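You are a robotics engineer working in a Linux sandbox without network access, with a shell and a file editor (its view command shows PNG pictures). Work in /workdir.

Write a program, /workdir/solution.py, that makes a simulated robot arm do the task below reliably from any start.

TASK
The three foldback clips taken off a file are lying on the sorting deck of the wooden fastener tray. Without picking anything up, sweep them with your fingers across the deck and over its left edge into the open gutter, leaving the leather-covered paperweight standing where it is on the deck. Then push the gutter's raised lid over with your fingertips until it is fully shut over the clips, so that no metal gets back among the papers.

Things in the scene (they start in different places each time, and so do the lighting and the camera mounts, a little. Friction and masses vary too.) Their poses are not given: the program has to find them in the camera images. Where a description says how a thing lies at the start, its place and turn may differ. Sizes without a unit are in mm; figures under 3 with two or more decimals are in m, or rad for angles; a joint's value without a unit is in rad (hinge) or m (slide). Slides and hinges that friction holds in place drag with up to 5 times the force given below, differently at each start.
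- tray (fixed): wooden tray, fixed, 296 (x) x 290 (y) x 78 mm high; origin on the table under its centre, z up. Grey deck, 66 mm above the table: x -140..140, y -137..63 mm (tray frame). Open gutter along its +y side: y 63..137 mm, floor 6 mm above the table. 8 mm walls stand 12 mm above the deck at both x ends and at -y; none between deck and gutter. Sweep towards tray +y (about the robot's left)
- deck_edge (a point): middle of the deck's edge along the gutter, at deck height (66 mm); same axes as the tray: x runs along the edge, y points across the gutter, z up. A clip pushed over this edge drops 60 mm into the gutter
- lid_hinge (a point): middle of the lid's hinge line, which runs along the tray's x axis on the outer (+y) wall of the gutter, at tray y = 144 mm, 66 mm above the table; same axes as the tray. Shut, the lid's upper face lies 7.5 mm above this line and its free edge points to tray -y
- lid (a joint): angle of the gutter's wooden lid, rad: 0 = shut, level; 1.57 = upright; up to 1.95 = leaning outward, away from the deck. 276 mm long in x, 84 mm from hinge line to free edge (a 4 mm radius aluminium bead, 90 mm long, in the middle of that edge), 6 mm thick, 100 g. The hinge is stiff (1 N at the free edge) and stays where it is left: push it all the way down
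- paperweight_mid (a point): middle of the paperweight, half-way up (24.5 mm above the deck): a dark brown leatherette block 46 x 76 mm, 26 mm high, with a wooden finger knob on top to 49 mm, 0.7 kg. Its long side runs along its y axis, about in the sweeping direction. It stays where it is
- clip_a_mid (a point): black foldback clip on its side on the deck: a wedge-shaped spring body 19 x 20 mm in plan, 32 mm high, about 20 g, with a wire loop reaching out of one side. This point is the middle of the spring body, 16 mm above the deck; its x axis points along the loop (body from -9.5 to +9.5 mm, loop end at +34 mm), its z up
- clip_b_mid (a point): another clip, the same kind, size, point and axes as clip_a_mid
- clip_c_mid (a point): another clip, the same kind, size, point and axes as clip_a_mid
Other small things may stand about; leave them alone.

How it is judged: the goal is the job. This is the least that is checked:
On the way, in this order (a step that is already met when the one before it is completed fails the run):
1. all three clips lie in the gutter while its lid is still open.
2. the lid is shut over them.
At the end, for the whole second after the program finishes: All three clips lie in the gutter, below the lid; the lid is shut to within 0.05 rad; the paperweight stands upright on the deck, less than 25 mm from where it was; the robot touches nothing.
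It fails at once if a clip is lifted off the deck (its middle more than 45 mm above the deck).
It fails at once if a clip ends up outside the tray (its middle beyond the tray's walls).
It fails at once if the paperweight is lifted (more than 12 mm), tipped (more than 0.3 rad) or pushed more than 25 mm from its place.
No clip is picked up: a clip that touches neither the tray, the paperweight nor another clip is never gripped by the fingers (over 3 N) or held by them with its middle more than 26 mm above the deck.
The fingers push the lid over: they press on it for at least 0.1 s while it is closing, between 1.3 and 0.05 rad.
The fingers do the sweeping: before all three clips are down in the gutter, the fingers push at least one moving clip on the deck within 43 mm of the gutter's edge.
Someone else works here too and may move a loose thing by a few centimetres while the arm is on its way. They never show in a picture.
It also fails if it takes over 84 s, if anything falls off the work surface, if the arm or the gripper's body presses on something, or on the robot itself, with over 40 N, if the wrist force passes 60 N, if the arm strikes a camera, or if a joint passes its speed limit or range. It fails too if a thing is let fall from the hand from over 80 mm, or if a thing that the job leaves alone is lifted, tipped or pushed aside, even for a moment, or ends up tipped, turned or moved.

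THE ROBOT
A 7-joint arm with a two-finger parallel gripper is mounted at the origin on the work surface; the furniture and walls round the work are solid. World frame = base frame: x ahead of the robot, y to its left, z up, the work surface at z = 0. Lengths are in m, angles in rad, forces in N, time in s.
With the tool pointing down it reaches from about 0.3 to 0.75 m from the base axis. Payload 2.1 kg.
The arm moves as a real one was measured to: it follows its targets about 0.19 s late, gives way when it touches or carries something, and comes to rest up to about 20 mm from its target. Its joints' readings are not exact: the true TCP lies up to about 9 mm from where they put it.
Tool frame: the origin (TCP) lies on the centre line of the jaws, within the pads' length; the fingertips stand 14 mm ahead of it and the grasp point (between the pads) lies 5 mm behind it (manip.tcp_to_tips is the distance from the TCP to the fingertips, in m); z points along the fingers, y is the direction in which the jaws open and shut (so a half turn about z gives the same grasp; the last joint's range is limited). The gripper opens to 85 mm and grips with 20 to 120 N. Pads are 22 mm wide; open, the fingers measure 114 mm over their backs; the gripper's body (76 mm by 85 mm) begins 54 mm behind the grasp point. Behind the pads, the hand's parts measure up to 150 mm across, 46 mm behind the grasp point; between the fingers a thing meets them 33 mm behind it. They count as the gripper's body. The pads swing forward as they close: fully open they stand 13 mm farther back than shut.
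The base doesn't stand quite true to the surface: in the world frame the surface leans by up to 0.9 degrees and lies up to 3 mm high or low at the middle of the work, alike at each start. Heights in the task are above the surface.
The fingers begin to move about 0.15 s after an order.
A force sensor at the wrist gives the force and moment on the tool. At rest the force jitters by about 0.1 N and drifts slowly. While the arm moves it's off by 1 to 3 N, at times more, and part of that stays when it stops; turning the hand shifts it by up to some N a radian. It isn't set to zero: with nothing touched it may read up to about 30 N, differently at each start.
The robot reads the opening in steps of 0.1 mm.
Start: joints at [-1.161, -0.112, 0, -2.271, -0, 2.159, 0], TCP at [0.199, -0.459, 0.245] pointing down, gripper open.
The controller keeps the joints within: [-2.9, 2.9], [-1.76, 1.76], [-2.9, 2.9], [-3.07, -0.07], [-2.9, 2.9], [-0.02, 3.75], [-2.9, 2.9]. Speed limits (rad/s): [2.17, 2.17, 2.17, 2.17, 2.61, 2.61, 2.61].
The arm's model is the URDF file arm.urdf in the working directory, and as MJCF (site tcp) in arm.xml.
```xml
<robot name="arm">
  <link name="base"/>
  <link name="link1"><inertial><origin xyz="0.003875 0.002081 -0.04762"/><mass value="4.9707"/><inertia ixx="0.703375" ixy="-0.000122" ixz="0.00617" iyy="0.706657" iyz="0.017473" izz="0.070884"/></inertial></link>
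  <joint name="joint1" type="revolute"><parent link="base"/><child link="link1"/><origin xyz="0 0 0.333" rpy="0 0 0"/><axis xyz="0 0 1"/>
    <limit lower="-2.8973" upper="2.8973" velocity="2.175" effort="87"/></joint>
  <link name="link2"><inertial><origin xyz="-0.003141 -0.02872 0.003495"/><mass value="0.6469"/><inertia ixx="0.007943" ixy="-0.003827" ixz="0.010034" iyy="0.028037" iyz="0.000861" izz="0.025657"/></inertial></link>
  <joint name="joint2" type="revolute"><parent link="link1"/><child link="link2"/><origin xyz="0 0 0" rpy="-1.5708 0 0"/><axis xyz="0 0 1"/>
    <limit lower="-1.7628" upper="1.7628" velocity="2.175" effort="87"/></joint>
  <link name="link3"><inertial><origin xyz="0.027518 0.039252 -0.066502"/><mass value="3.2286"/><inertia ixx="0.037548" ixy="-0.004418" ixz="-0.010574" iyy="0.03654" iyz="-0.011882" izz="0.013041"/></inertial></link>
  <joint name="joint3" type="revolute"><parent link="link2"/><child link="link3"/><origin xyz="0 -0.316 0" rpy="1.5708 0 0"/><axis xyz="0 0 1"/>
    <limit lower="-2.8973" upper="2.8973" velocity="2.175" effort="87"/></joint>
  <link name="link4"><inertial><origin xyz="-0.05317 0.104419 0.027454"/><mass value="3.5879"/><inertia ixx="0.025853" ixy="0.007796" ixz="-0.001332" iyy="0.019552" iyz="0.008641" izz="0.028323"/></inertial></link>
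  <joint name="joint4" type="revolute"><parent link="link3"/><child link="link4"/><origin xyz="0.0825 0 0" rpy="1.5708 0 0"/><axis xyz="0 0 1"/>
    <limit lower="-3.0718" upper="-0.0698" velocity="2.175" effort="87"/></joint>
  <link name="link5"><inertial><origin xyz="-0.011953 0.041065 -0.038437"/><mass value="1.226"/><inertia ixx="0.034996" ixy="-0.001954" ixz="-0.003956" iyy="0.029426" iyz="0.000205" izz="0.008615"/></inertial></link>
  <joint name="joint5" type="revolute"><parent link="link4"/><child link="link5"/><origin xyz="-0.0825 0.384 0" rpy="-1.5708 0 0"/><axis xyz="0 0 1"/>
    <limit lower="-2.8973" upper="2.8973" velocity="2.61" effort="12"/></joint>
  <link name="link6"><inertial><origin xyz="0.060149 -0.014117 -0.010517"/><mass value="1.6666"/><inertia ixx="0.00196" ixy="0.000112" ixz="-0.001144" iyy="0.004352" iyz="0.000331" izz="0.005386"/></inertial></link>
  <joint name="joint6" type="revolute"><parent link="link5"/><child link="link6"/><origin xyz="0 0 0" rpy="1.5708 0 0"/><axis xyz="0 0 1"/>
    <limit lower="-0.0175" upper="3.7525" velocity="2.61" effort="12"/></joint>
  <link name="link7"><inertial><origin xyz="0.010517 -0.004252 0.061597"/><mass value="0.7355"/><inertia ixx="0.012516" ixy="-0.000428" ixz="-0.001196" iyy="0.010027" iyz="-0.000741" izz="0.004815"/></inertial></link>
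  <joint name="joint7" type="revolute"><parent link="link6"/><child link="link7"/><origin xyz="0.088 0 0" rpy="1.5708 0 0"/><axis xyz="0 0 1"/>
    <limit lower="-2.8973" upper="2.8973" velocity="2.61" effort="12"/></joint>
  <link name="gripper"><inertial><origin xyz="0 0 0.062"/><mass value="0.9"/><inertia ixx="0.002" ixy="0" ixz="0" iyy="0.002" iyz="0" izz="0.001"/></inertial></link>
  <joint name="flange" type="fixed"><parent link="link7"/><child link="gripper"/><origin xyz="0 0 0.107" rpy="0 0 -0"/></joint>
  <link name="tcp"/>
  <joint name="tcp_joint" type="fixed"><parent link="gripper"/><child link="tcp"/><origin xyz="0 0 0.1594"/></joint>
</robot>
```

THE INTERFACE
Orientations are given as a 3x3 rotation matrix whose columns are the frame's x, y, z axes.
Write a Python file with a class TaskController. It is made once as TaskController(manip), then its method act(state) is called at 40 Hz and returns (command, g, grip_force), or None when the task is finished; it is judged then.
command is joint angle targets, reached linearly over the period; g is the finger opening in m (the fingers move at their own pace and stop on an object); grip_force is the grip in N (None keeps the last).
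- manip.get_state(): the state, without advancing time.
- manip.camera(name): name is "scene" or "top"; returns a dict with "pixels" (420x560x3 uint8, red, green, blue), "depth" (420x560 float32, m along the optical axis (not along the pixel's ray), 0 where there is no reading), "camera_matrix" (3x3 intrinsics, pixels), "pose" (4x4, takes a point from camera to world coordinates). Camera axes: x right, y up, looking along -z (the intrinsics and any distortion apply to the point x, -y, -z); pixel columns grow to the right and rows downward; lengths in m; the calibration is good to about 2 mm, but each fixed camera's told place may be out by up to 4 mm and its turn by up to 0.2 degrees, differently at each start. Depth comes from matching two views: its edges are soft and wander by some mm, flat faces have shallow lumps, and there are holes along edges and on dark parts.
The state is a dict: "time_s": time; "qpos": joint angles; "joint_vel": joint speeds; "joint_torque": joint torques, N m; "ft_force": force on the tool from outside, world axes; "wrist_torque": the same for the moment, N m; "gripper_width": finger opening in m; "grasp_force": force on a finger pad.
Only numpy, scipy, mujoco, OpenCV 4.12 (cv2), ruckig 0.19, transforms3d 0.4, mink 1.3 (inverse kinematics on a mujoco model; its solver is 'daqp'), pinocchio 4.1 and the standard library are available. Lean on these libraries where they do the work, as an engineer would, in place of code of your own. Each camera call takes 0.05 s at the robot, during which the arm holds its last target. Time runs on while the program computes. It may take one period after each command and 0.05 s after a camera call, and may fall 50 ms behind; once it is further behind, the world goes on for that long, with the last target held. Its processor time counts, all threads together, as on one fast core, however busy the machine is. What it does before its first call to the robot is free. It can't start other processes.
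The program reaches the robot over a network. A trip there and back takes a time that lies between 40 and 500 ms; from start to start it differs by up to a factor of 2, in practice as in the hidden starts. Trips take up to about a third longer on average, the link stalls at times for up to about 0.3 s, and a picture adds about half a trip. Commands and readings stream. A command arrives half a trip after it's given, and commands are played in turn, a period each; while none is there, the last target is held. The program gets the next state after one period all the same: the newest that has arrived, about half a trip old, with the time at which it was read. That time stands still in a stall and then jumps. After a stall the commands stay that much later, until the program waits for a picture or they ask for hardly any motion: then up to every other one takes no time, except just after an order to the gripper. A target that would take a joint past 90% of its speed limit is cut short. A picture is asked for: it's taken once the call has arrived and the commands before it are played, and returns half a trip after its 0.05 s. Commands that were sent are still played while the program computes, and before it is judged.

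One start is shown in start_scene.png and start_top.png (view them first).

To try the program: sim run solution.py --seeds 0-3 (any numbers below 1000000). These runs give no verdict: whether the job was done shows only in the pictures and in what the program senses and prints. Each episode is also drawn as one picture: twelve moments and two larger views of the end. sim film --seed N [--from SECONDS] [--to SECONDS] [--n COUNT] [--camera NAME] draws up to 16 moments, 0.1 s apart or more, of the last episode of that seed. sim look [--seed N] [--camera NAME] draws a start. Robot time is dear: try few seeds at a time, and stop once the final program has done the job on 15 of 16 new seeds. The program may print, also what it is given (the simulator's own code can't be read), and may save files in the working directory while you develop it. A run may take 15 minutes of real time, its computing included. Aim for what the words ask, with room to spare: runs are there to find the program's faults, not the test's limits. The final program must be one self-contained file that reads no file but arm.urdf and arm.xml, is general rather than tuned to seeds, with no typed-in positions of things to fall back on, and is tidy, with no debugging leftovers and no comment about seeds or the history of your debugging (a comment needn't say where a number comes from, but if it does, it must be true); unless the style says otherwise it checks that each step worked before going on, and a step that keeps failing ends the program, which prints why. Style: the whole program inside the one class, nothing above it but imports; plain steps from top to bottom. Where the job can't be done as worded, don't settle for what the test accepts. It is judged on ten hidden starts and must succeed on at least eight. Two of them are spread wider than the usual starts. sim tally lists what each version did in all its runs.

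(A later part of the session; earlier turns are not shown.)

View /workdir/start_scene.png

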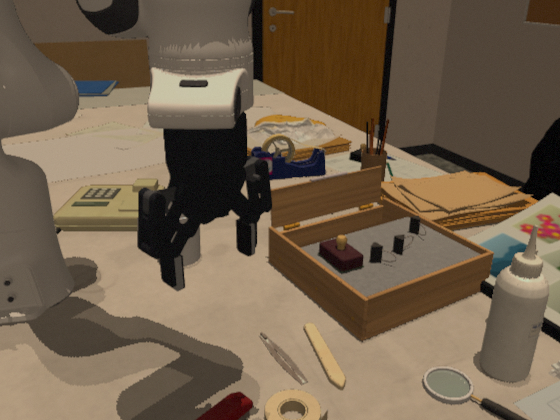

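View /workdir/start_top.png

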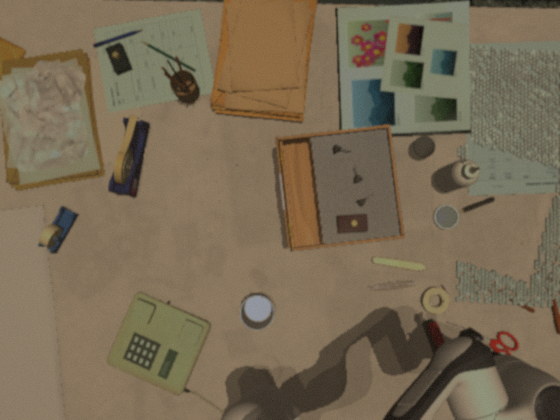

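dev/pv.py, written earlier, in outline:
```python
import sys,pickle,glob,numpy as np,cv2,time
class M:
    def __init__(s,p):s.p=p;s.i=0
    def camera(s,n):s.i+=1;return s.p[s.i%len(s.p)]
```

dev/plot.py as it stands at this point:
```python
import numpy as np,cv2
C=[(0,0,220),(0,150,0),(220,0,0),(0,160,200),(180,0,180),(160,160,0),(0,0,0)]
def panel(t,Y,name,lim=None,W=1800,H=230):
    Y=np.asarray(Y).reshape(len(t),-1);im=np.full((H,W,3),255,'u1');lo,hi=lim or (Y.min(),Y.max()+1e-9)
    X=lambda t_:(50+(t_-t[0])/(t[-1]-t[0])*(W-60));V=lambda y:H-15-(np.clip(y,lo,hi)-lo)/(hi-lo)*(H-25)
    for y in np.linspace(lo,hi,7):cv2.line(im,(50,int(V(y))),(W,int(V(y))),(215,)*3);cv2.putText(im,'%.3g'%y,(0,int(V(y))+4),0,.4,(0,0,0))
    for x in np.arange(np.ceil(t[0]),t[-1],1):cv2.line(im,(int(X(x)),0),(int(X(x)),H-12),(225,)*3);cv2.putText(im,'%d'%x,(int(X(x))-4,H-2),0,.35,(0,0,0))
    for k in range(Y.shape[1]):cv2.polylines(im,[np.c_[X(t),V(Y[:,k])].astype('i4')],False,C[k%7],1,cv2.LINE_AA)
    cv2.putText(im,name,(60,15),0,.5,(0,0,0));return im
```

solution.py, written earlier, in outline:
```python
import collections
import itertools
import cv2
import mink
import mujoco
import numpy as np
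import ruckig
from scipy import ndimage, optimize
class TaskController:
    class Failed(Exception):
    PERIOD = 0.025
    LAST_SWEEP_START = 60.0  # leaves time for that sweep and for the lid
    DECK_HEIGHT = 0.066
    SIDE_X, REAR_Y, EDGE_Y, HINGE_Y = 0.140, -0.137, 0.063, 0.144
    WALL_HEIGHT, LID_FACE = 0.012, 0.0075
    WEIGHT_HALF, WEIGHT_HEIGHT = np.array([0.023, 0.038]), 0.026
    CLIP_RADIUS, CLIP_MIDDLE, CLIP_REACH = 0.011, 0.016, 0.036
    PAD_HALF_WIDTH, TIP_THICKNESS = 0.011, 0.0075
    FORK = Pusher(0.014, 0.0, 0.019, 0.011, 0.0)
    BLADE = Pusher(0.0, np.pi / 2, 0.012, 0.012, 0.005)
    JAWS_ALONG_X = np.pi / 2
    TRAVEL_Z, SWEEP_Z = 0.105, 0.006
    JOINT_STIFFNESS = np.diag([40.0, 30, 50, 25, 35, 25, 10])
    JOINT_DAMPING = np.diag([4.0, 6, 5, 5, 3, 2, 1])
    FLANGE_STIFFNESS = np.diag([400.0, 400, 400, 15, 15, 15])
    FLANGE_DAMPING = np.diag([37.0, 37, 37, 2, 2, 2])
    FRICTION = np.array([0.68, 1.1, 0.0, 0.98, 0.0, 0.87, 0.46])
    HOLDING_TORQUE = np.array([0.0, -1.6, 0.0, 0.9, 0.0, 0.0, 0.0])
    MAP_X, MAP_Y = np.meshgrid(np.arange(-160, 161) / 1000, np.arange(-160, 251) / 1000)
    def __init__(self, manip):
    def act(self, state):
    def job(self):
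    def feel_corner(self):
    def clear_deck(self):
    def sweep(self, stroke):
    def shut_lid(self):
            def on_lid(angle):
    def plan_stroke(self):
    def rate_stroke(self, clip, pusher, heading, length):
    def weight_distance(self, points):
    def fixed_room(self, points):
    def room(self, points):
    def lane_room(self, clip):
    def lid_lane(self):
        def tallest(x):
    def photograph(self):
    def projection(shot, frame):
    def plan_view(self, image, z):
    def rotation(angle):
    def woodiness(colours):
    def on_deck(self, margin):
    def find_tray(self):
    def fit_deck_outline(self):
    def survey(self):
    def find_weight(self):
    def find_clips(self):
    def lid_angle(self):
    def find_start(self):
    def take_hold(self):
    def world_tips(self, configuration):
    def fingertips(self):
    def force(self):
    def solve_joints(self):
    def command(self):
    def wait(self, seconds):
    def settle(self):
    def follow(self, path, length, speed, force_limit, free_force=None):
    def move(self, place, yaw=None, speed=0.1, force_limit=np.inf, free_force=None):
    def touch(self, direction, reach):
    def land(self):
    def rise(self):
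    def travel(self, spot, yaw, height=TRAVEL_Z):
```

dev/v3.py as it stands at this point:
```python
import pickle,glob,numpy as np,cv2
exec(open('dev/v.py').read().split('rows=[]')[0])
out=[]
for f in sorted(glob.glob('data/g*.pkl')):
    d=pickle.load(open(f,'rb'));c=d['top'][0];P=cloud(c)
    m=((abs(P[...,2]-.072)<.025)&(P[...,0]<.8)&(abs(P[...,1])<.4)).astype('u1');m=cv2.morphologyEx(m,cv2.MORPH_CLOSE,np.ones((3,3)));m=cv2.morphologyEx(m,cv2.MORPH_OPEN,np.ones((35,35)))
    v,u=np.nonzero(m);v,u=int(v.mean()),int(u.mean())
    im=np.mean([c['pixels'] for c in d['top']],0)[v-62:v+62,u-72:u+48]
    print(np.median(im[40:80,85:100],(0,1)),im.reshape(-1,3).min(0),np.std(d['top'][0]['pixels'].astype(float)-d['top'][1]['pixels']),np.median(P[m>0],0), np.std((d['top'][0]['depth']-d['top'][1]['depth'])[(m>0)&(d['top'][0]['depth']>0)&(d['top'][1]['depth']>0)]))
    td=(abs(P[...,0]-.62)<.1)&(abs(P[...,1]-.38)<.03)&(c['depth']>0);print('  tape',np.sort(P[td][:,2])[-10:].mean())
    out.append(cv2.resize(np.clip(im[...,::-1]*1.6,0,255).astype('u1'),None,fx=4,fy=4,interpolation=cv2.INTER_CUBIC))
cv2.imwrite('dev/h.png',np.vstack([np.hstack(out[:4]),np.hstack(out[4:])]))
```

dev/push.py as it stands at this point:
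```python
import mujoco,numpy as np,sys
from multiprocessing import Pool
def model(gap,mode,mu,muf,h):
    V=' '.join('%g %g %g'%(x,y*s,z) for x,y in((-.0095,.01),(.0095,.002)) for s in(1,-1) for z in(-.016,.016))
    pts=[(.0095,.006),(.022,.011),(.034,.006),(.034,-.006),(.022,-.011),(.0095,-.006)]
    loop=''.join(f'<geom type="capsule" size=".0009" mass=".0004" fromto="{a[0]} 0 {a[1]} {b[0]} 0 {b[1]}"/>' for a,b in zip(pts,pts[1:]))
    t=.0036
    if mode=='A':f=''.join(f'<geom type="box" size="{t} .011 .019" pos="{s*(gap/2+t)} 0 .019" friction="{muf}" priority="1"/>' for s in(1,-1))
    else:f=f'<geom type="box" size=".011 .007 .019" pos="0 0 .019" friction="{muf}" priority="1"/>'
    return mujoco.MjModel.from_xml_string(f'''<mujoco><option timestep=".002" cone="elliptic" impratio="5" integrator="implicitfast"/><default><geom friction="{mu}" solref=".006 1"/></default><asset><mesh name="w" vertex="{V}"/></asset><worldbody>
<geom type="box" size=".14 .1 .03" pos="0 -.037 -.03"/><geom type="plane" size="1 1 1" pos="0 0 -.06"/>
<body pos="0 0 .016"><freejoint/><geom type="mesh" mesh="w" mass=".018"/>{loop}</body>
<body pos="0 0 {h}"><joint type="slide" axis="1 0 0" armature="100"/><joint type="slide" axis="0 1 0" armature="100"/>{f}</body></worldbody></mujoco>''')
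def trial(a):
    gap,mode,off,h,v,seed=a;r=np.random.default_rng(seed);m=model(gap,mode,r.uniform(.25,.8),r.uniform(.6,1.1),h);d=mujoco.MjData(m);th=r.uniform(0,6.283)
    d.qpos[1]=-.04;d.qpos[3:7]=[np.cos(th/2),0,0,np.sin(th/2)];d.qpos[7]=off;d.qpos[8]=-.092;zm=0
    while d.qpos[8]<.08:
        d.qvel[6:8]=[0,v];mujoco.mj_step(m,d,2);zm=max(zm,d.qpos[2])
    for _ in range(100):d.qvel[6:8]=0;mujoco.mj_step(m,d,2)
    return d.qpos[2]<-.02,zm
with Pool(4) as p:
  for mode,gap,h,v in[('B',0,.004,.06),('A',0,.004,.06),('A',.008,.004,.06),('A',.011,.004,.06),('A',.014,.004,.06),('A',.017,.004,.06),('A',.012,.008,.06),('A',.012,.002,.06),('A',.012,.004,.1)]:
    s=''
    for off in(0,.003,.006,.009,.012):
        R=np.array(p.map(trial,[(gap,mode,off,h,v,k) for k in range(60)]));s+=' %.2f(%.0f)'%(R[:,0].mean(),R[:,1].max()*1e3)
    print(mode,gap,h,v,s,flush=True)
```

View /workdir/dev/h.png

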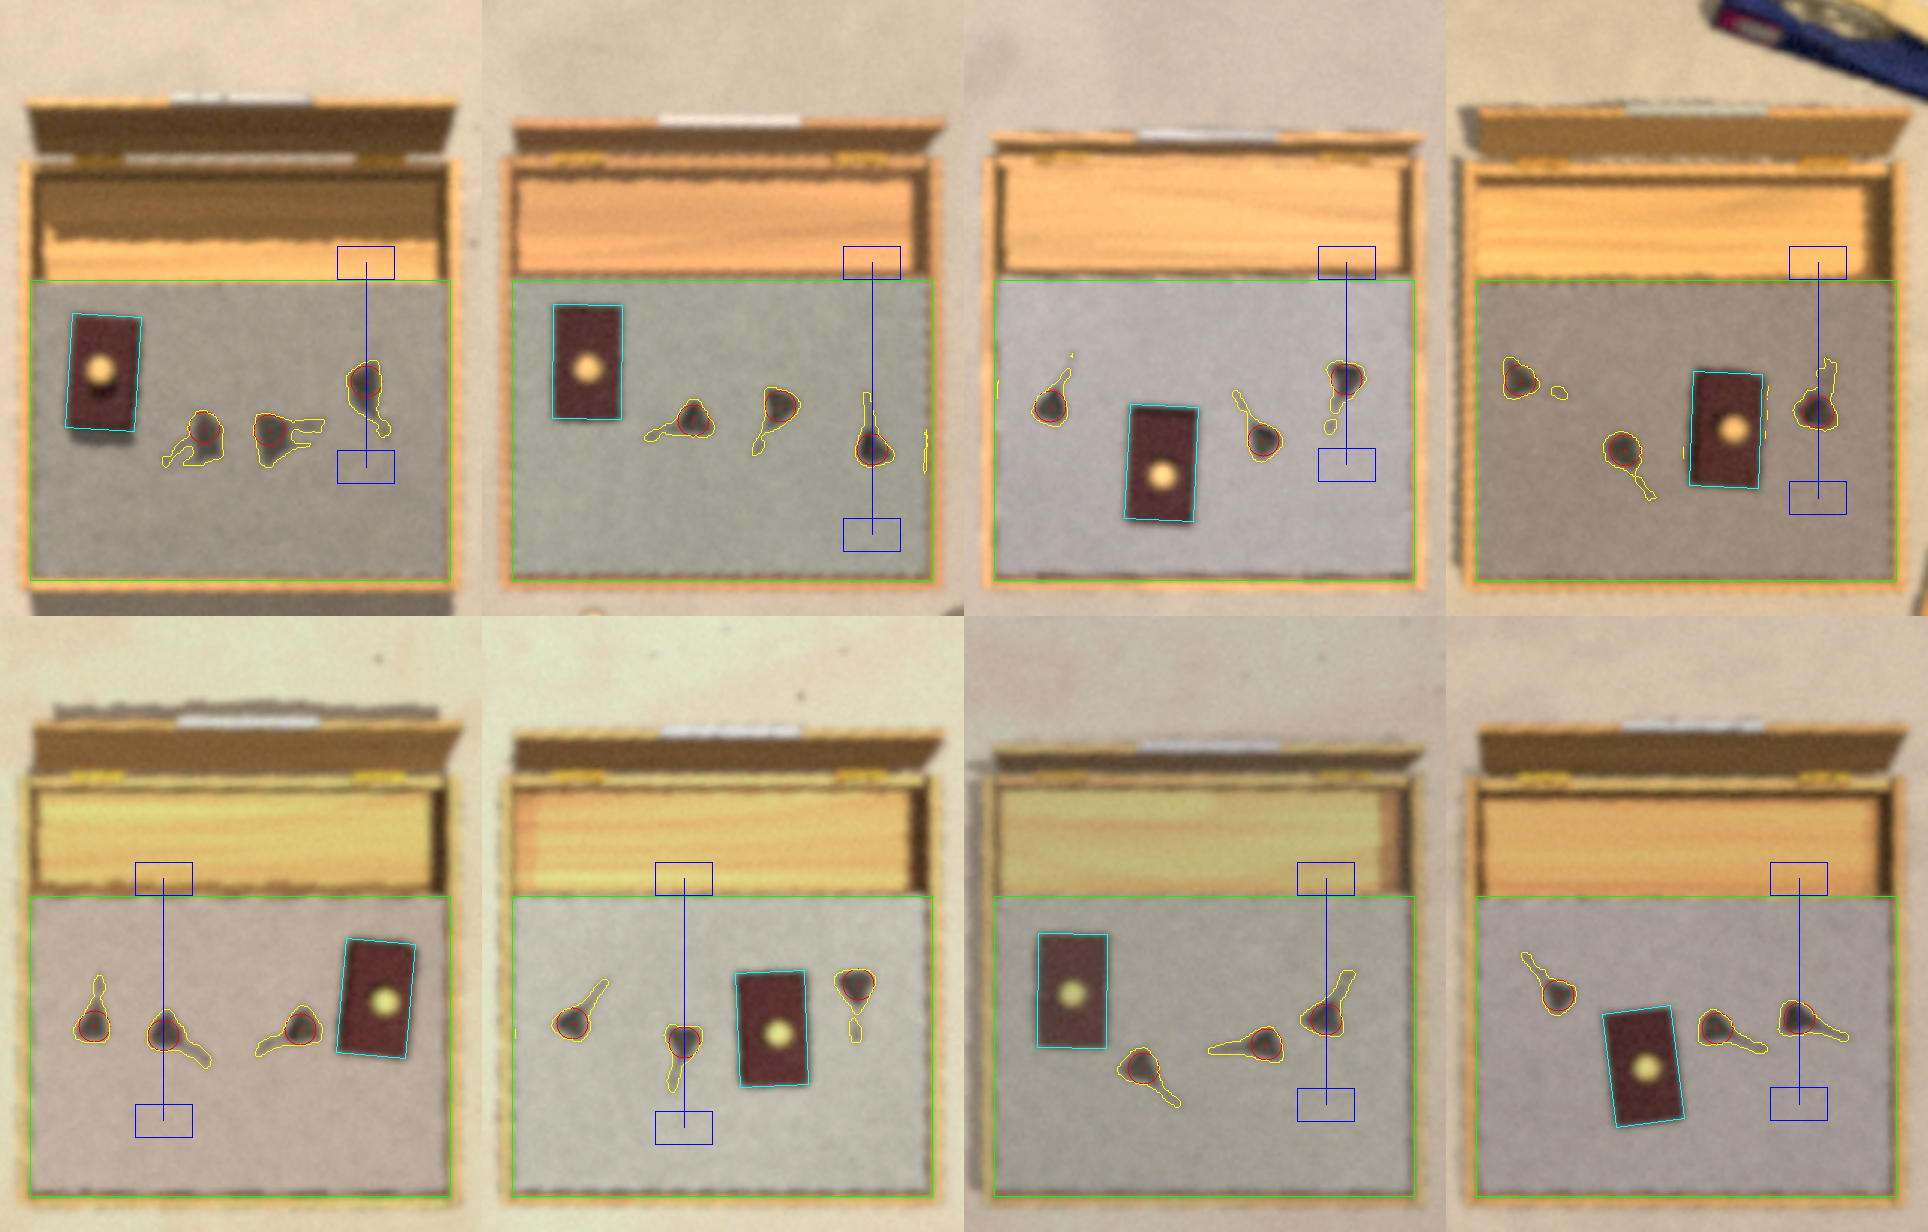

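```bash
cd /workdir; cat > dev/mock.py <<'E'
import sys,pickle,glob,numpy as np,cv2,time,mujoco
sys.path.insert(0,'.');from solution import TaskController as T
from pv import M
from plot import panel
np.set_printoptions(precision=4,suppress=True)
d0=pickle.load(open(sorted(glob.glob('data/g*.pkl'))[int(sys.argv[1])],'rb'))
c=T(M(d0['top']));c.place=np.zeros(3);c.yaw=0;c.find_tray();P=c.tray[:3,3]+[.006,-.005,.004];yaw=np.arctan2(c.tray[1,0],c.tray[0,0])
x=open('arm.xml').read().replace('<site name="tcp" pos="0 0 0.1594"/>','<site name="tcp" pos="0 0 0.1594"/><geom name="f" type="box" size=".011 .0075 .02" pos="0 0 .1534" mass="0"/>')
x=x.replace('</worldbody>',f'''<body pos="{P[0]} {P[1]} {P[2]}" euler="0 0 {yaw}"><geom type="box" size=".14 .1 .03" pos="0 -.037 -.03"/><geom type="box" size=".004 .14 .012" pos=".144 0 0"/><geom type="box" size=".004 .14 .012" pos="-.144 0 0"/><geom type="box" size=".14 .004 .012" pos="0 -.141 0"/>
<body pos="0 .144 0"><joint axis="-1 0 0" range="0 1.95" frictionloss=".42" armature=".001"/><geom type="box" size=".138 .042 .003" pos="0 -.042 .0045" mass=".1"/></body></body></worldbody><option timestep=".001" cone="elliptic" impratio="5" noslip_iterations="3"/>''')
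m=mujoco.MjModel.from_xml_string(x);d=mujoco.MjData(m);m.dof_frictionloss[:7]=[.68,1.1,.54,.98,.9,.87,.46];m.geom_solref[:,0]=.005
q0=np.array([-1.161,-0.112,0,-2.271,0,2.159,0]);d.qpos[:7]=q0;d.qpos[7]=1.9;mujoco.mj_forward(m,d)
c=T(M(d0['top']));DL=int(sys.argv[2]);buf=[q0]*DL;prev=q0;L=[];F=np.zeros(3);hb=m.body('gripper').id
def cd():
    c.survey();yield from c.sweep(c.plan_stroke());yield from c.stand_clear();c.survey();c.clips=c.clips[1:];yield from c.sweep(c.plan_stroke());yield from c.stand_clear()
c.clear_deck=cd;la=c.lid_angle;c.lid_angle=lambda:d.qpos[7];cpu=[]
while True:
    t0=time.process_time();r=c.act(dict(time_s=d.time,qpos=d.qpos[:7].copy(),ft_force=F+np.random.randn(3)*.3));cpu.append(time.process_time()-t0)
    if r is None:break
    buf.append(r[0]);tg=buf.pop(0);F=np.zeros(3)
    for k in range(25):
        J=np.zeros((6,7+1));mujoco.mj_jacBody(m,d,J[:3],J[3:],hb);J=J[:,:7];e=prev+(tg-prev)*(k+1)/25-d.qpos[:7];v=d.qvel[:7]
        d.qfrc_applied[:7]=d.qfrc_bias[:7]+(T.JOINT_STIFFNESS+J.T@T.FLANGE_STIFFNESS@J)@e-(T.JOINT_DAMPING+J.T@T.FLANGE_DAMPING@J)@v-1.2*T.HOLDING_TORQUE
        mujoco.mj_step(m,d);mujoco.mj_rnePostConstraint(m,d);F+=d.cfrc_ext[hb,3:]/25
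    prev=tg;L.append(np.r_[d.time,c.place,c.fingertips(),c.error,c.trim,F,d.qpos[7],d.qvel[:7]])
L=np.array(L);t=L[:,0];print(c.arm_error,c.tray[:3,:3].T@[.006,-.005,.004],t[-1],np.median(cpu),abs(L[:,17:]).max(0))
cv2.imwrite('dev/p.png',np.vstack([panel(t,L[:,1:7]*1e3,'p',(-150,210),H=400),panel(t,L[:,[3,6]]*1e3,'z',(-10,20)),panel(t,L[:,7:10]*1e3,'err',(-6,6)),panel(t,L[:,10:13]*1e3,'trim',(-9,9)),panel(t,L[:,13:16],'F'),panel(t,L[:,16],'lid',H=130)]))
E
python dev/mock.py 0 8
```

View /workdir/dev/p.png

```text
Done: the clips are in the gutter and the lid is shut.
[ 0.0068 -0.0039  0.004 ] [ 0.0067 -0.004   0.004 ] 40.824999999995555 0.0007571659999999758 [1.1234 1.2773 0.0168 1.0386 0.0379 0.8383 1.6576]
```

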